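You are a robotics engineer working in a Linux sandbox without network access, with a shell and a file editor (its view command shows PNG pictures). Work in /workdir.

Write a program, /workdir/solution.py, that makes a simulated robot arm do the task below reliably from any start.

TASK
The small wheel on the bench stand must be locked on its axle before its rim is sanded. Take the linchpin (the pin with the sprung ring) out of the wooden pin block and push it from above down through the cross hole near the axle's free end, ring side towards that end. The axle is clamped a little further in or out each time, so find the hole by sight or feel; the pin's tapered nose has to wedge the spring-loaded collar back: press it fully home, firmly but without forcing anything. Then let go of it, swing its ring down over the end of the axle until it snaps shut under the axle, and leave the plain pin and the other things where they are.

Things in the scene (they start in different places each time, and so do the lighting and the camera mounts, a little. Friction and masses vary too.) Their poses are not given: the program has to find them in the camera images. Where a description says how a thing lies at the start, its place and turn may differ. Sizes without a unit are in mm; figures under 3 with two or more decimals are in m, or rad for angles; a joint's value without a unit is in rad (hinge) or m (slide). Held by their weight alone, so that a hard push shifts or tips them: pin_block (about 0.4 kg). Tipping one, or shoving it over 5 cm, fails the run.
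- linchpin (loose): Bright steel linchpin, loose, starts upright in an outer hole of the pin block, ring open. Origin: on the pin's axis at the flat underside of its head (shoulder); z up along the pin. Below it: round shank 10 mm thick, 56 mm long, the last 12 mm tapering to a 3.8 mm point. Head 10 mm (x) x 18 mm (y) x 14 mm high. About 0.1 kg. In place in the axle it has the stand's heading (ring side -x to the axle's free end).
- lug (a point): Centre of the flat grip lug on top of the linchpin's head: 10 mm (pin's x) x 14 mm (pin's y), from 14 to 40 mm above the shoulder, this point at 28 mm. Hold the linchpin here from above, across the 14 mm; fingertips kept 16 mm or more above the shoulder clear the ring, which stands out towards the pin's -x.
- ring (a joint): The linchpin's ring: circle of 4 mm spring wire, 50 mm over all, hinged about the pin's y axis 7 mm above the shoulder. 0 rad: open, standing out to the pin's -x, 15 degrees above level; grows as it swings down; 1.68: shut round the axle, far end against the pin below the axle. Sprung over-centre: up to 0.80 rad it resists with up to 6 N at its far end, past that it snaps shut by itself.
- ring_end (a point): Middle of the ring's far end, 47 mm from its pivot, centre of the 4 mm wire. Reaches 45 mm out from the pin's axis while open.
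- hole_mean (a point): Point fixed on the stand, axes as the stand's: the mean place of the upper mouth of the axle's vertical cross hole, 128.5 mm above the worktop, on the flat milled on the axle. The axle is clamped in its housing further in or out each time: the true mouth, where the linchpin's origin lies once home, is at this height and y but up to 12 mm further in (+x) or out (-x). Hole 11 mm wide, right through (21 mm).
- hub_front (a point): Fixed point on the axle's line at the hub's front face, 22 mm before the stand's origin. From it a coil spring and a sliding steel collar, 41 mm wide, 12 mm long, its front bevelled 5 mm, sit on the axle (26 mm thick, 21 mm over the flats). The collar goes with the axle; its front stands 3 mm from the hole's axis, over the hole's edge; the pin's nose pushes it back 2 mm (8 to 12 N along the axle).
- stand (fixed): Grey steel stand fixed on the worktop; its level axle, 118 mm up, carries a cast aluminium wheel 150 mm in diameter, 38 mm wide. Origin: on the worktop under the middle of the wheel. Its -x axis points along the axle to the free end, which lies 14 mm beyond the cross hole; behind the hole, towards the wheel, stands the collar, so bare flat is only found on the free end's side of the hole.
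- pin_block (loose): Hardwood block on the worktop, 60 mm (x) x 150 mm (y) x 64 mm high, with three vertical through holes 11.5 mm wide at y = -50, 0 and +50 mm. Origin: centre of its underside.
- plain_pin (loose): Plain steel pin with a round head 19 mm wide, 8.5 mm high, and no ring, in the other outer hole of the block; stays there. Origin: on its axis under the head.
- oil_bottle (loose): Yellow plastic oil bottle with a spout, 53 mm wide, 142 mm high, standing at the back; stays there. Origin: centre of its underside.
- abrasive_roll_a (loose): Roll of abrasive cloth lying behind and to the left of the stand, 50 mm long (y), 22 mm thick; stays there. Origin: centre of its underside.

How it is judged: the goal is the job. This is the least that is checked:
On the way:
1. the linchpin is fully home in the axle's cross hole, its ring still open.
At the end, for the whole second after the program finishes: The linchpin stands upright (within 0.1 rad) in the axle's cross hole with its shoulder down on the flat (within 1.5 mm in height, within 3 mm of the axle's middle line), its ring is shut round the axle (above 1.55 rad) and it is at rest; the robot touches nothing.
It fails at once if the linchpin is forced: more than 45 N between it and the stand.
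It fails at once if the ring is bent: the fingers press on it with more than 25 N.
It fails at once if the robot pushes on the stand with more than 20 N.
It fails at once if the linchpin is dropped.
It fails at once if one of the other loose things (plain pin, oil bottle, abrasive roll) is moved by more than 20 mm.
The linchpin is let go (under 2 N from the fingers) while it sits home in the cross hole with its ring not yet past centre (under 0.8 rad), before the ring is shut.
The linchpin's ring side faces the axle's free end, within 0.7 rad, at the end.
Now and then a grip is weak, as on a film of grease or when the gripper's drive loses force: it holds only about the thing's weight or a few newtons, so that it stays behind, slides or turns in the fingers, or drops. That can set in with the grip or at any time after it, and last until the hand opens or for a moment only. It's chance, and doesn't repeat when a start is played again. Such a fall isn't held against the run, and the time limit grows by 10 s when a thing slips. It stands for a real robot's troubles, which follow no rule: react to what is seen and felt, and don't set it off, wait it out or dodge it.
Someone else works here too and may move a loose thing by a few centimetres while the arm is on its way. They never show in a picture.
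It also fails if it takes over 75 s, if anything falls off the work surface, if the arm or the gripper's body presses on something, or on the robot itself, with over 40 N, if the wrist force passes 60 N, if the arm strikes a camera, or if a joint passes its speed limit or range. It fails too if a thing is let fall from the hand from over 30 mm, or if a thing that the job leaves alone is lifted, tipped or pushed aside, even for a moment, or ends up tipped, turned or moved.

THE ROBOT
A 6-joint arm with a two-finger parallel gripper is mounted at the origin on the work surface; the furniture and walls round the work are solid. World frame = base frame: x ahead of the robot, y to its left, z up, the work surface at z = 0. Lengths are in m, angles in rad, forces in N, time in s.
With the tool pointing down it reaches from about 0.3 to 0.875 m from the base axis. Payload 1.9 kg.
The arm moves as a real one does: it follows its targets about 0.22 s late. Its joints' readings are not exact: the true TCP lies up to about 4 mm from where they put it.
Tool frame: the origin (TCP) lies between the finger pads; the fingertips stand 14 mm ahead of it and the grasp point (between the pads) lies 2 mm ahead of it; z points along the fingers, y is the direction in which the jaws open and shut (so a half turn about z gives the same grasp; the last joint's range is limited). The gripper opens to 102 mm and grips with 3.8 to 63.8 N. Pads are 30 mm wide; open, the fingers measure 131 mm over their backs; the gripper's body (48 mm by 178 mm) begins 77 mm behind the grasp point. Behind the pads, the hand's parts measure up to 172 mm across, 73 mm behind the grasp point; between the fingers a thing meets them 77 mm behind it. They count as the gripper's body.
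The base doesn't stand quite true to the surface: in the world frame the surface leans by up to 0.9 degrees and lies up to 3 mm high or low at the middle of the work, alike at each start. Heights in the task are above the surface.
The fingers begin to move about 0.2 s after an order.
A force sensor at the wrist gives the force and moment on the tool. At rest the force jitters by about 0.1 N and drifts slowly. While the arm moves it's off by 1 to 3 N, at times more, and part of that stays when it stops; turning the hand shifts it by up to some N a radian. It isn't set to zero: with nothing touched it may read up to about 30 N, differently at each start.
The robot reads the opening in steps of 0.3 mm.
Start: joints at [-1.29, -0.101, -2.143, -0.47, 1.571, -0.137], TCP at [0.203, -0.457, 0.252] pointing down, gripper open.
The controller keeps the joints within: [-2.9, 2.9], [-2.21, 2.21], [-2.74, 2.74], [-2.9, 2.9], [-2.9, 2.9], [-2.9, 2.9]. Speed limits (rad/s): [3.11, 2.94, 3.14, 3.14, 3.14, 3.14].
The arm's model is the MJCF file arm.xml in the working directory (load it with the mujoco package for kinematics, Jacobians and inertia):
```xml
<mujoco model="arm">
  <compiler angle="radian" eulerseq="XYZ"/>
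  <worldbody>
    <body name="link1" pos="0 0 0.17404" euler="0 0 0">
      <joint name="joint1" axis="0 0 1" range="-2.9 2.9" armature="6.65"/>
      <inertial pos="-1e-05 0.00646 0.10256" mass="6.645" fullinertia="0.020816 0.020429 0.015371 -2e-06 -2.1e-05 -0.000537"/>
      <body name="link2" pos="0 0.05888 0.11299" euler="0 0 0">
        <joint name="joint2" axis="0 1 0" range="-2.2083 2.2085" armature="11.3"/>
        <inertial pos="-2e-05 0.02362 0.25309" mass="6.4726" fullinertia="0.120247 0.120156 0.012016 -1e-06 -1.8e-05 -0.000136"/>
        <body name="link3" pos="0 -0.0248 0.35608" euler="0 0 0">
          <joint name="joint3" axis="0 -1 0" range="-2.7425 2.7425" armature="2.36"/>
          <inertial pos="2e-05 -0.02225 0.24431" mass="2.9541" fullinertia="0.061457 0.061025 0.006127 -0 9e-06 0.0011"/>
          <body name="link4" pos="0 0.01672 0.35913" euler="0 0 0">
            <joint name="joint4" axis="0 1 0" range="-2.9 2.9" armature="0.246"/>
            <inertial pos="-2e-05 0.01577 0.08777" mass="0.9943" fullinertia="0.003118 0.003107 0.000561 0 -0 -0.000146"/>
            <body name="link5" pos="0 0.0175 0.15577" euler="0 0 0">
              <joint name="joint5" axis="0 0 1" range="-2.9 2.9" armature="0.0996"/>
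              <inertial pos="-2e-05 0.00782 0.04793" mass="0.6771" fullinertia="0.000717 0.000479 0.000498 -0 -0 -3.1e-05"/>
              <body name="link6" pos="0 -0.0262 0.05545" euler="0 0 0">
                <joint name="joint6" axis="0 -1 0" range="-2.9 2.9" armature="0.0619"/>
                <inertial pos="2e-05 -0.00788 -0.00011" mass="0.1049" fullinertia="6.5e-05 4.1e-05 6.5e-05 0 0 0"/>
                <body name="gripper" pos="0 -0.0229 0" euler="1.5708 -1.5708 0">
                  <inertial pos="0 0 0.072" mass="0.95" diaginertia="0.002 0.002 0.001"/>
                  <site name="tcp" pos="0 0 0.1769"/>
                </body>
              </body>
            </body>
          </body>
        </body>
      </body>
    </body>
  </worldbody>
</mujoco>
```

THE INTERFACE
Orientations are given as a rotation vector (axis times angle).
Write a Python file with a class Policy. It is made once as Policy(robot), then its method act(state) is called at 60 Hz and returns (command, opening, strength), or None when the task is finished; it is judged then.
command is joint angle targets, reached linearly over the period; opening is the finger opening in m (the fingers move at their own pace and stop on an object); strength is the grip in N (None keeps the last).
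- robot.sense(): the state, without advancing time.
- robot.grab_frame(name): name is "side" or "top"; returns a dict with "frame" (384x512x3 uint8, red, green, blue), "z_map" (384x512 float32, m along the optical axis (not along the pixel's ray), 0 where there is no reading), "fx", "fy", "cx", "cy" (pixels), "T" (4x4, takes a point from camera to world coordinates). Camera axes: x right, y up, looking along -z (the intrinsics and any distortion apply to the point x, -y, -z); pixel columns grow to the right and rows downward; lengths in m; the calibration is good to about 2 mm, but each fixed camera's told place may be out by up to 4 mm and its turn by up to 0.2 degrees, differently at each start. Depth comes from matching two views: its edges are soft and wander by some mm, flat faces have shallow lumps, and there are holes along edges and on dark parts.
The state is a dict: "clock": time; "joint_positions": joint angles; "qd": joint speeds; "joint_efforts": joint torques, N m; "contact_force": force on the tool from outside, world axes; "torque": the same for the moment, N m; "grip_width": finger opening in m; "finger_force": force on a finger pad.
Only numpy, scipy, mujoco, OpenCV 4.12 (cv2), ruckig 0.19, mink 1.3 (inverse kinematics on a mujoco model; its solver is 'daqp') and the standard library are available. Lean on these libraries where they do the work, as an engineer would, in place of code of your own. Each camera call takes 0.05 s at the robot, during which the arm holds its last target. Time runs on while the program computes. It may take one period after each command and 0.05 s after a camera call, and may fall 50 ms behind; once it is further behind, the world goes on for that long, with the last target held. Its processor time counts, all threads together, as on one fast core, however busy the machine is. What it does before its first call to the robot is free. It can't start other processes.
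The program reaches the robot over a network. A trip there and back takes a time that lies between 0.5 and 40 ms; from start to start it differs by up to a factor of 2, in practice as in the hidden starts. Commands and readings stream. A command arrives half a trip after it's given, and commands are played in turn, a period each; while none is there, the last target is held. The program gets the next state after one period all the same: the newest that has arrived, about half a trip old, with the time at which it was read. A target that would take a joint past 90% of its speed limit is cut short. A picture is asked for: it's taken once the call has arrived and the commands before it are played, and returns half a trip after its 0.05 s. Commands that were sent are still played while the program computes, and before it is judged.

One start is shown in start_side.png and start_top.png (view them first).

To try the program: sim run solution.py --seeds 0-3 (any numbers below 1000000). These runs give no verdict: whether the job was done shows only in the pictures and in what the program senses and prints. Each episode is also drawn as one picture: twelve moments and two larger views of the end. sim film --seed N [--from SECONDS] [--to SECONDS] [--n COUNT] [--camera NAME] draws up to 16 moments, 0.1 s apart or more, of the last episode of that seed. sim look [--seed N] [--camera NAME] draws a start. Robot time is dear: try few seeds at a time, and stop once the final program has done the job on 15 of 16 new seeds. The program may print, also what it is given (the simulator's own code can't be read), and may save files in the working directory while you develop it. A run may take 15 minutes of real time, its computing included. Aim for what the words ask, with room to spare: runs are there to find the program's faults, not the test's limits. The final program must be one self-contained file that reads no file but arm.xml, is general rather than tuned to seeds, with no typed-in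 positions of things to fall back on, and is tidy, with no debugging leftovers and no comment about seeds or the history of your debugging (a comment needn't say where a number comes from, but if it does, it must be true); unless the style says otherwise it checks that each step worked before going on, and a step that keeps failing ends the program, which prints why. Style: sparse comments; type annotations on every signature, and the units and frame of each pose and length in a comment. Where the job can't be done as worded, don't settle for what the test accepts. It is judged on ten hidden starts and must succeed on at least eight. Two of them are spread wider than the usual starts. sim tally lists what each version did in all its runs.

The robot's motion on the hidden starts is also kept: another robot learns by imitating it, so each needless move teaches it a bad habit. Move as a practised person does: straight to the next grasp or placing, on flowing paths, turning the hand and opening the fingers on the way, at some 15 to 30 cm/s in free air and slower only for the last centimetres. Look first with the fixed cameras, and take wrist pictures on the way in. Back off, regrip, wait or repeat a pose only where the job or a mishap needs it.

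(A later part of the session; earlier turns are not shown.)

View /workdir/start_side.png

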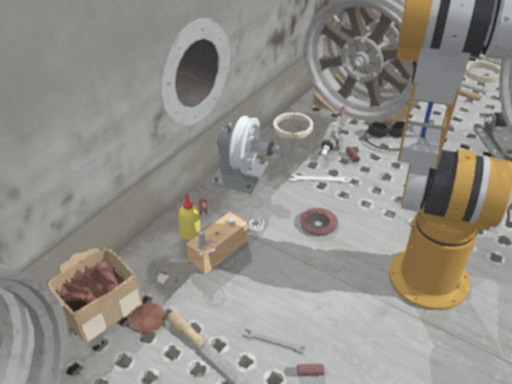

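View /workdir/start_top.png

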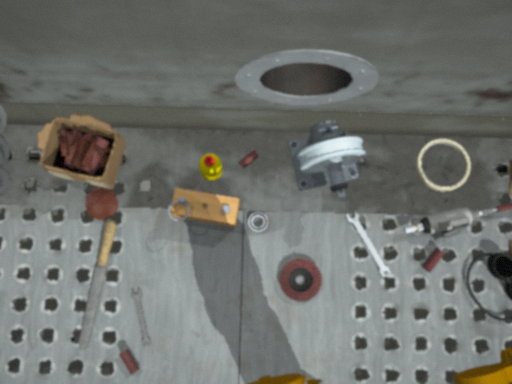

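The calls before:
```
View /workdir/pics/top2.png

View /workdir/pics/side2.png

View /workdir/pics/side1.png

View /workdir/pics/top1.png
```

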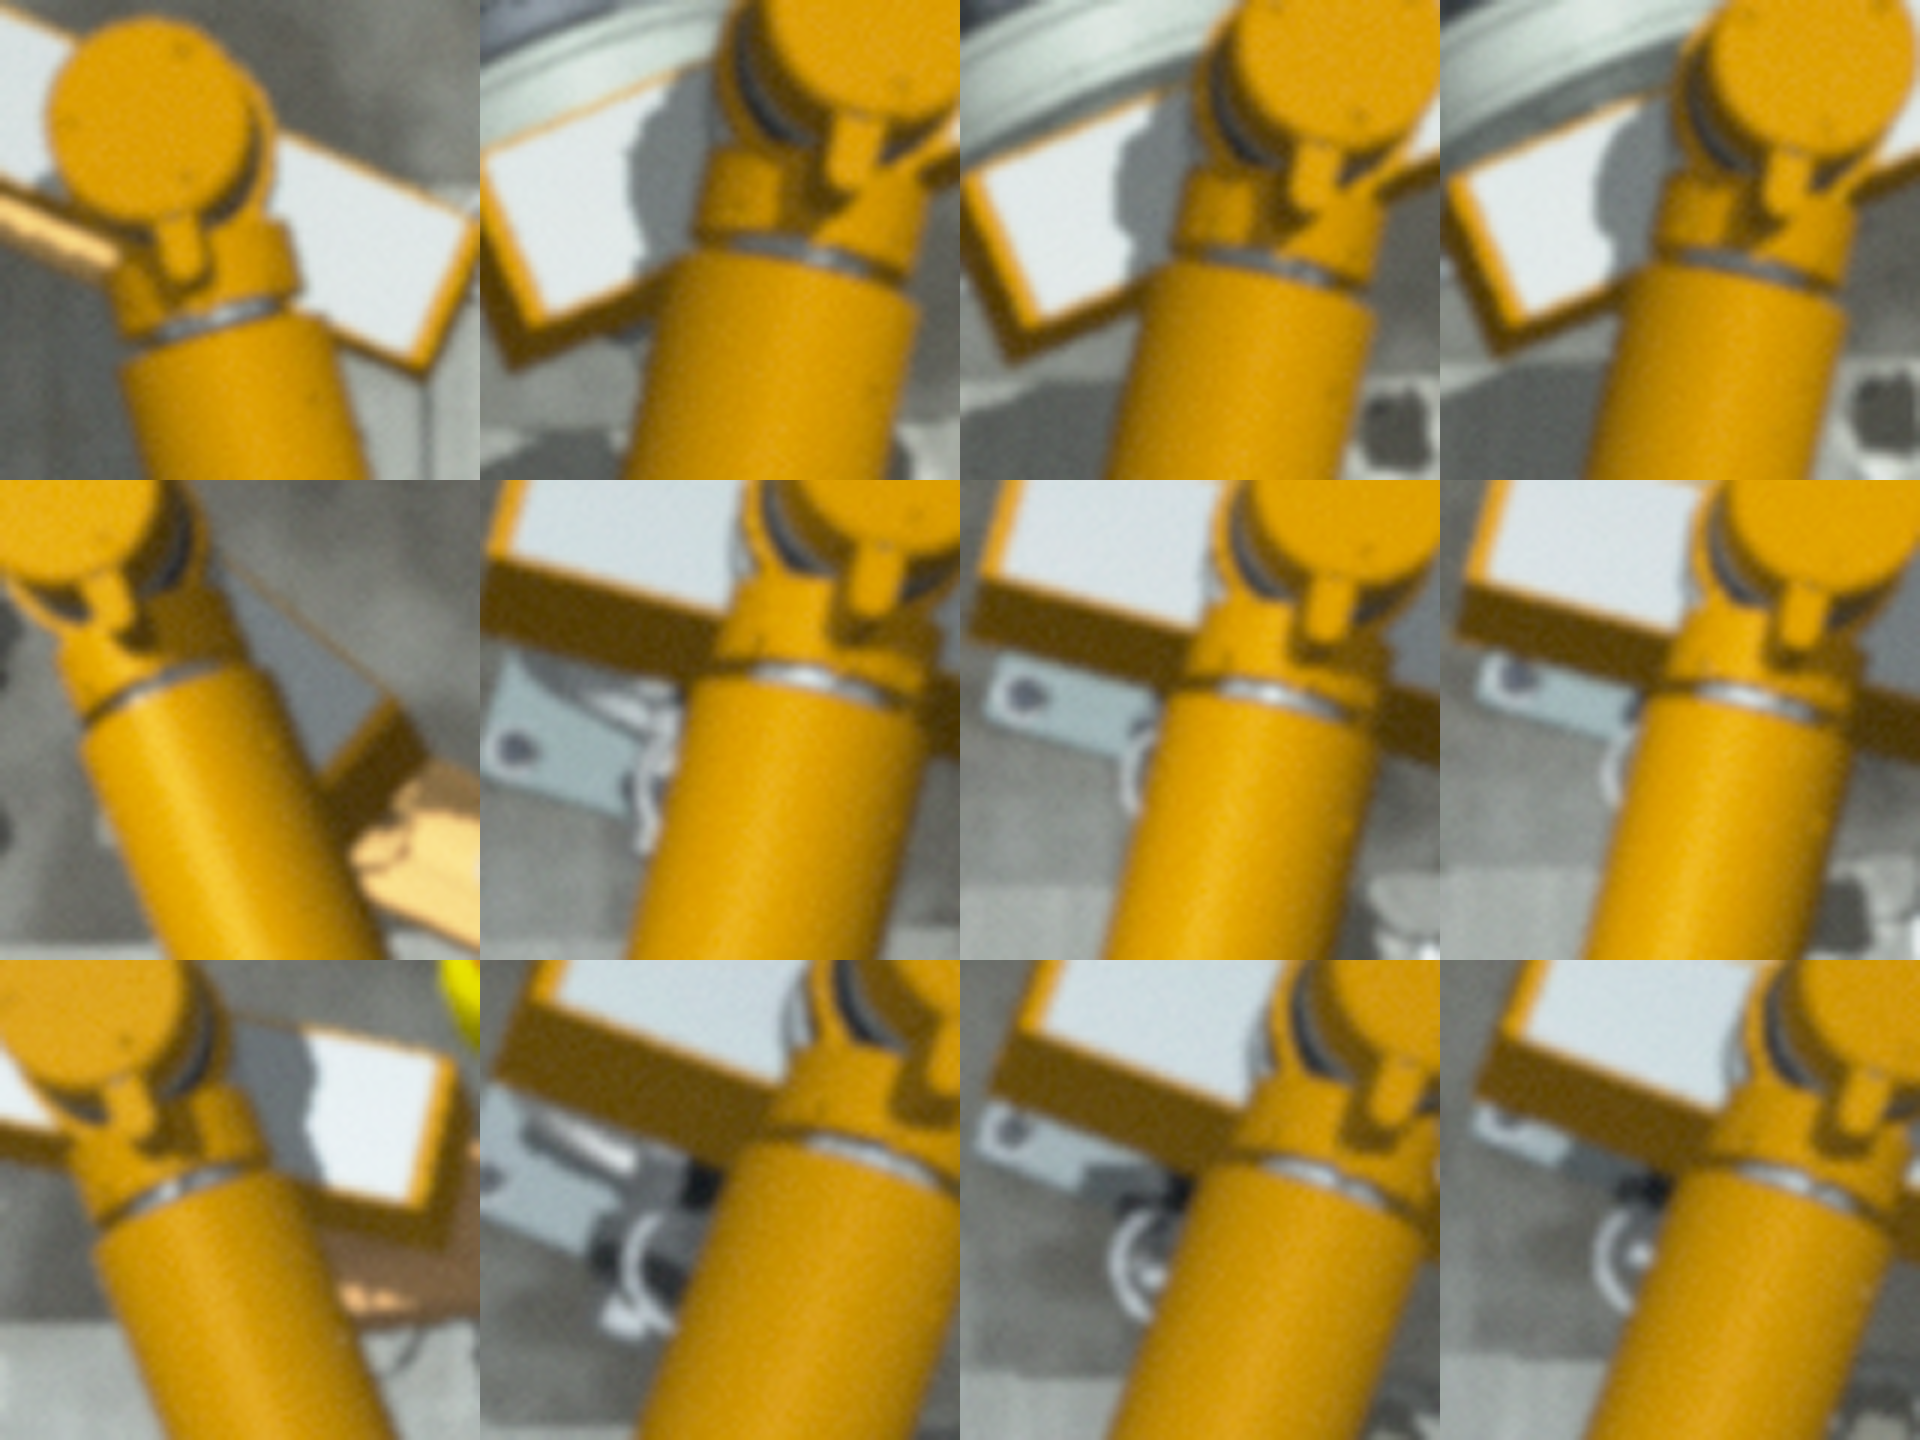

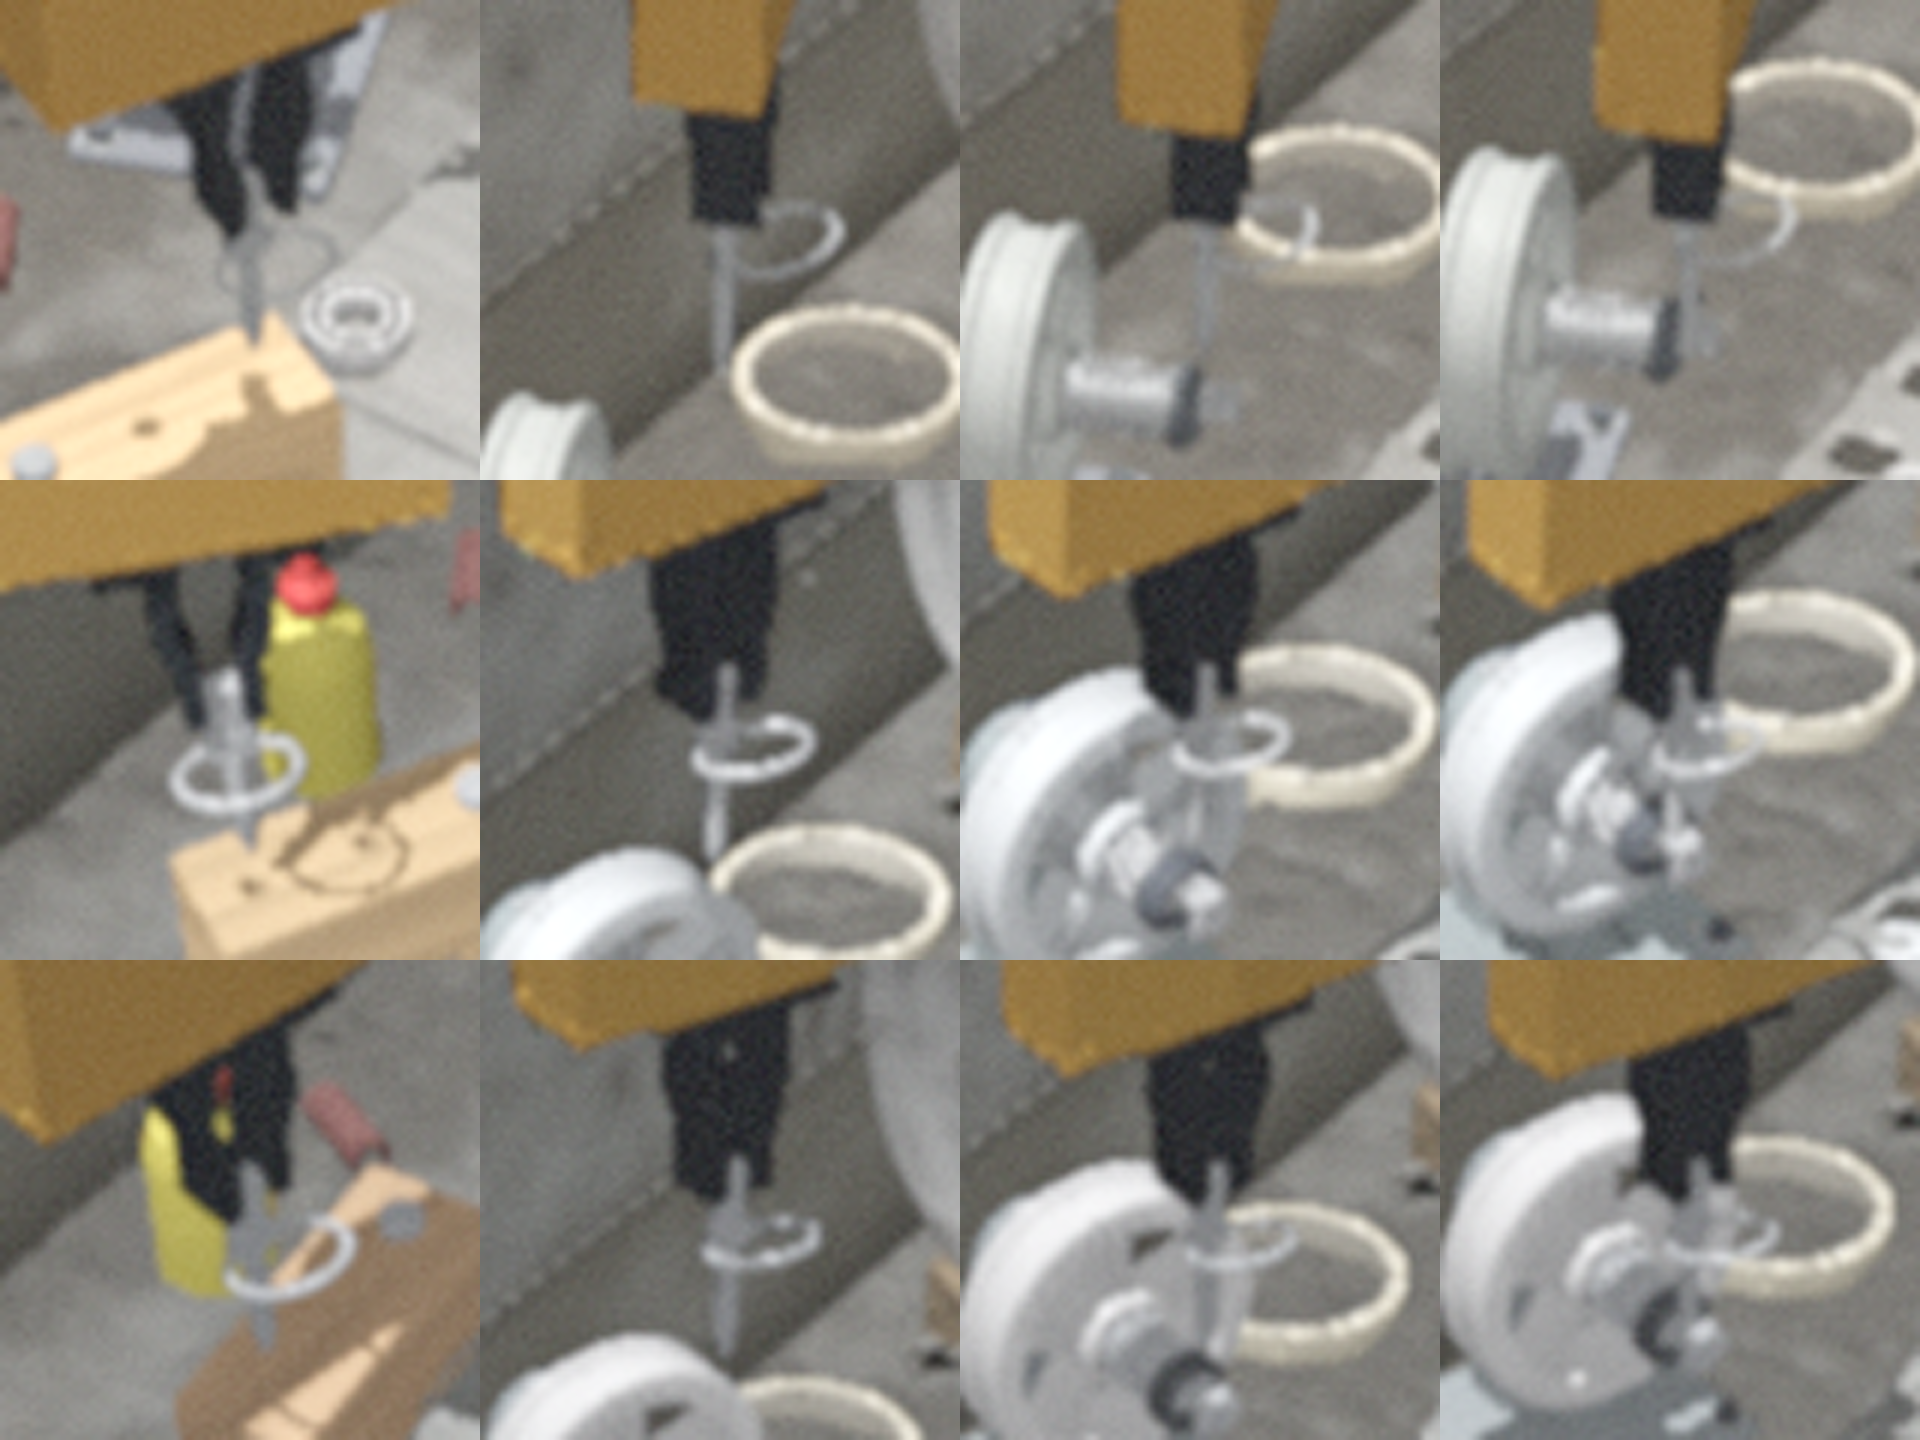

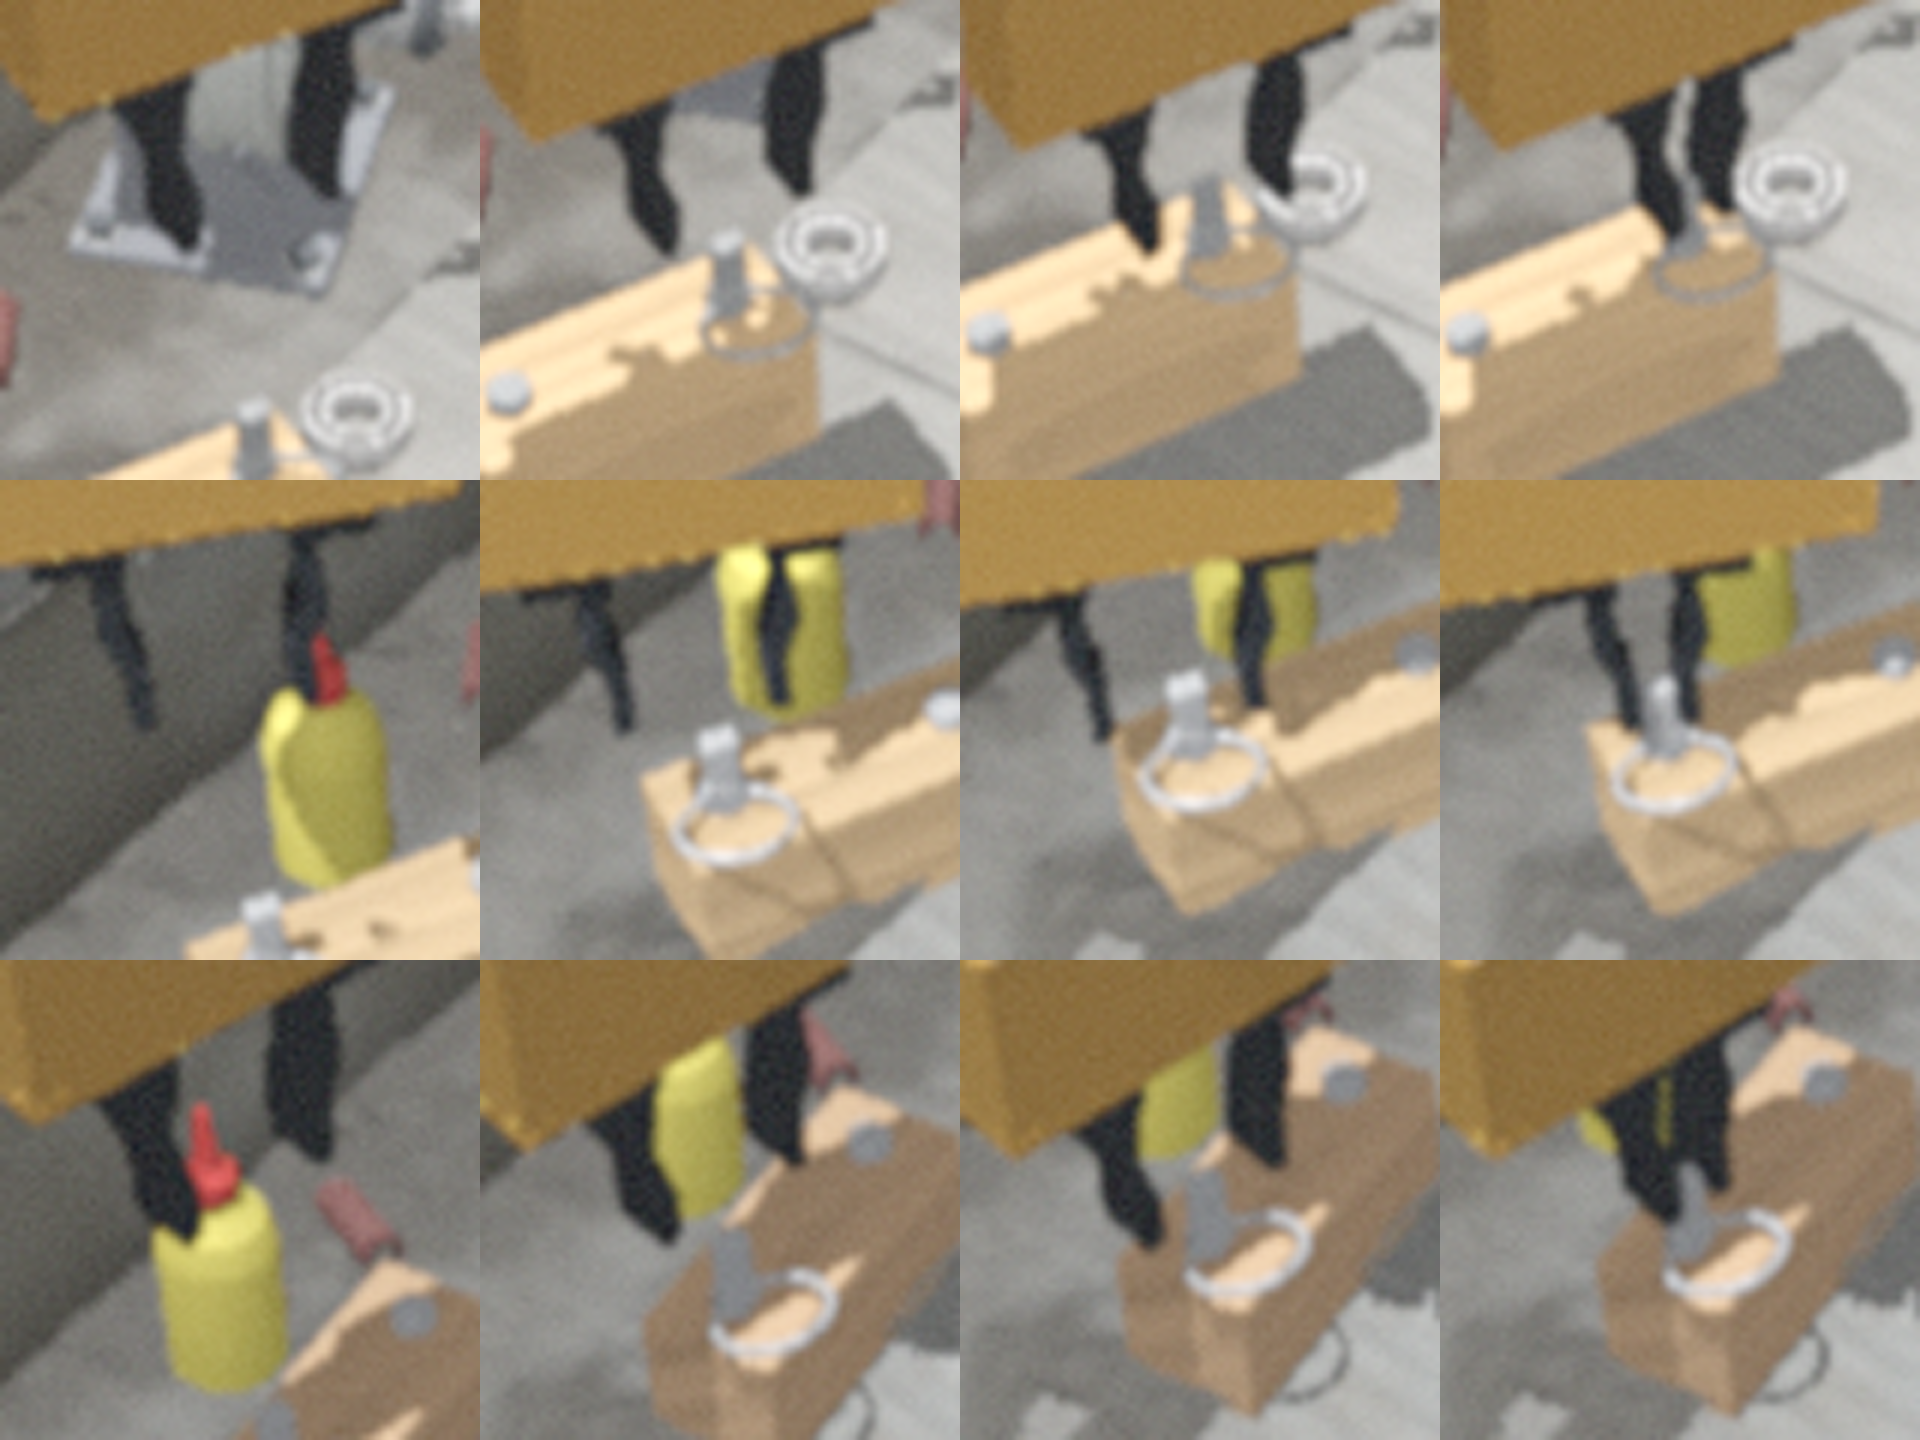

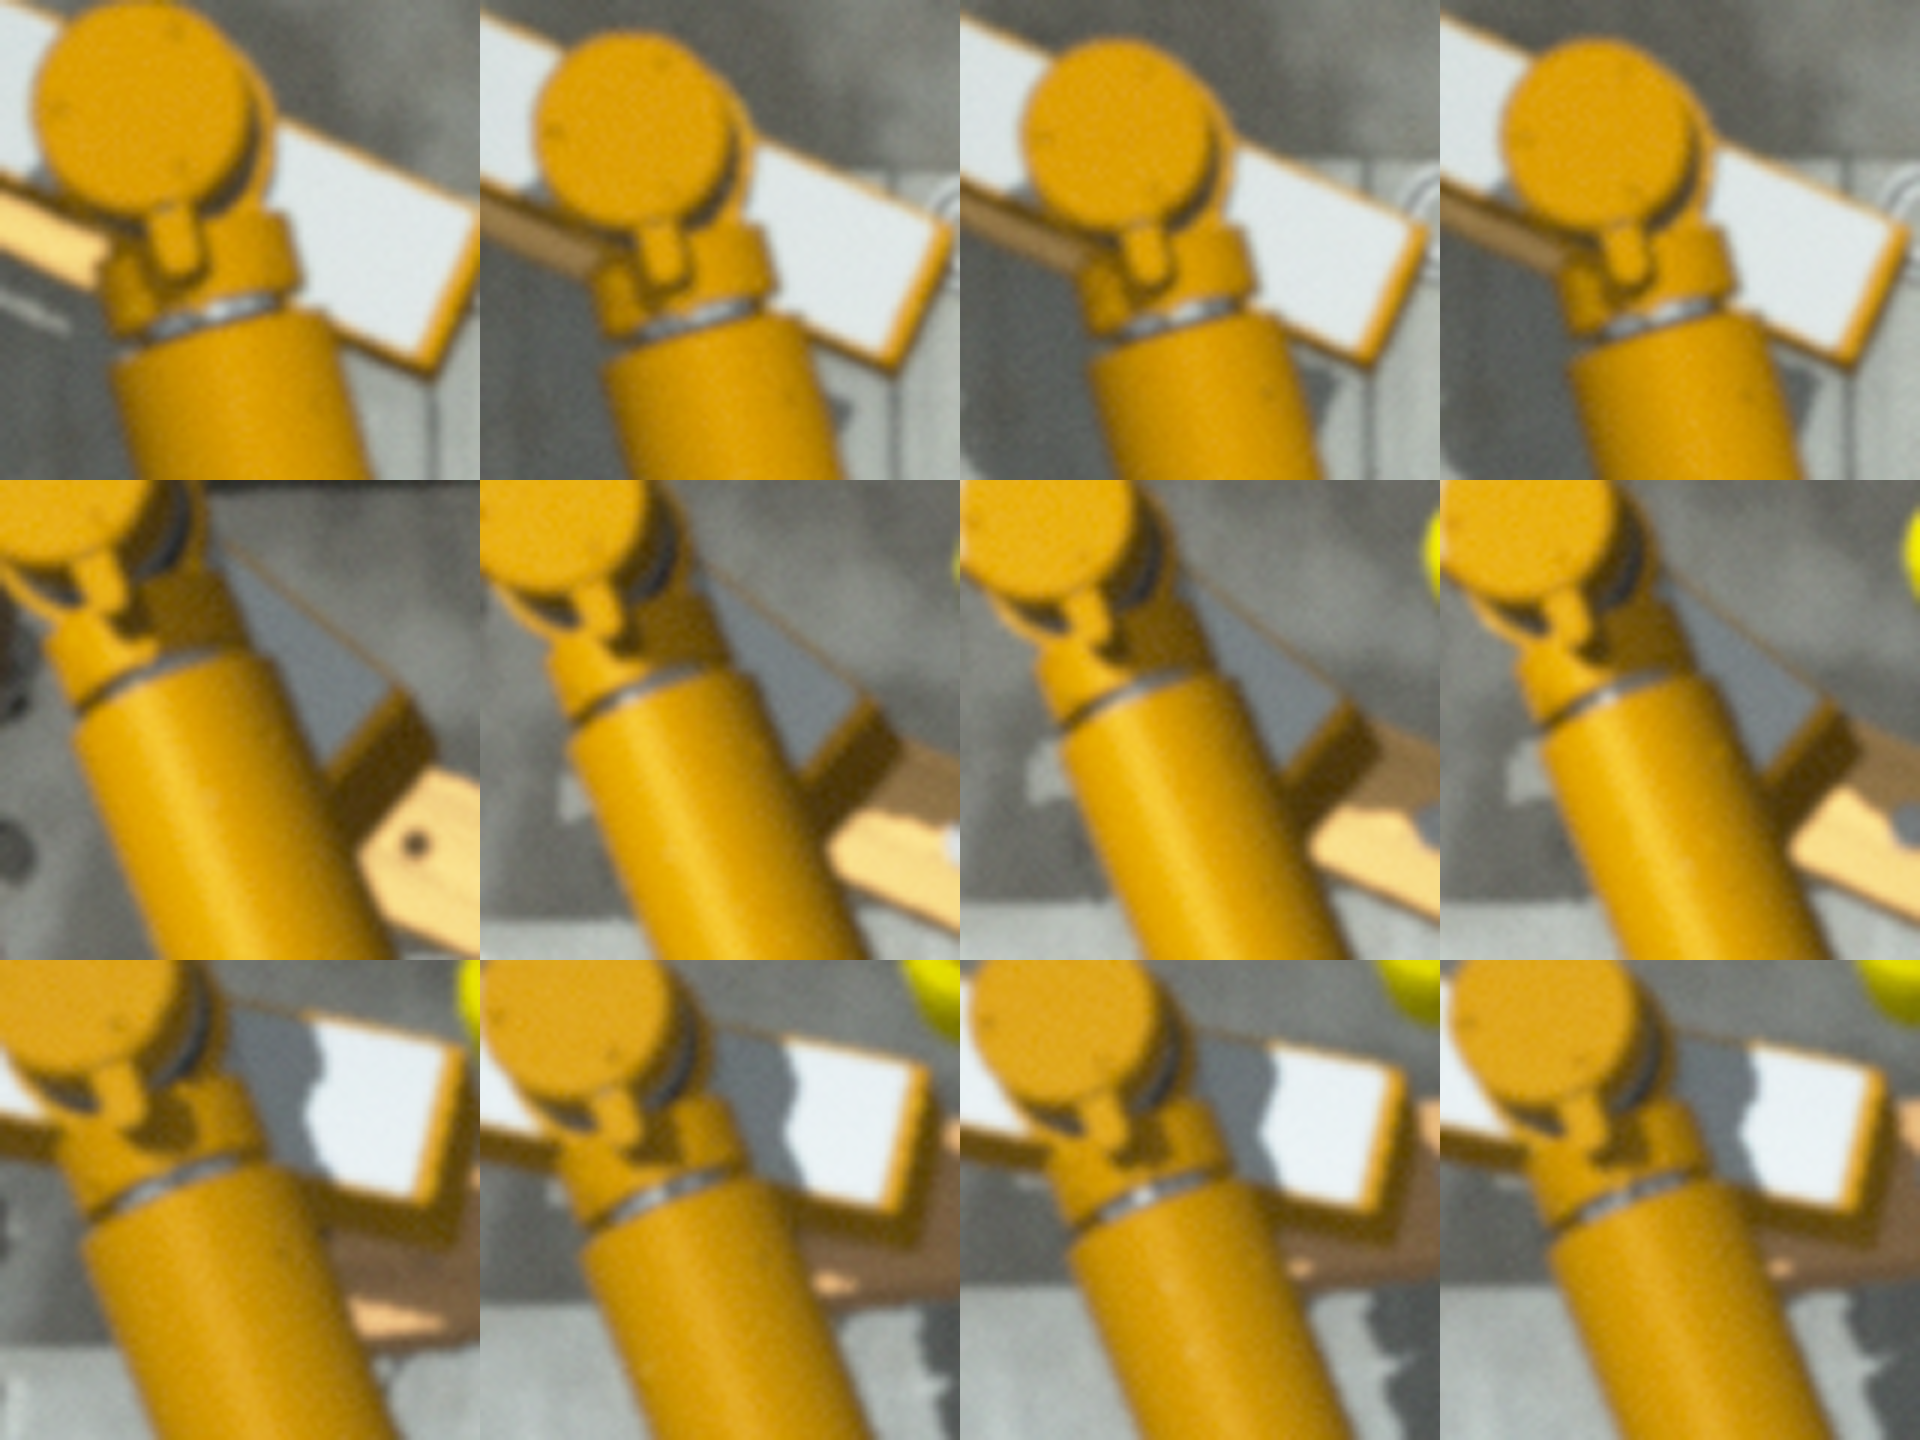

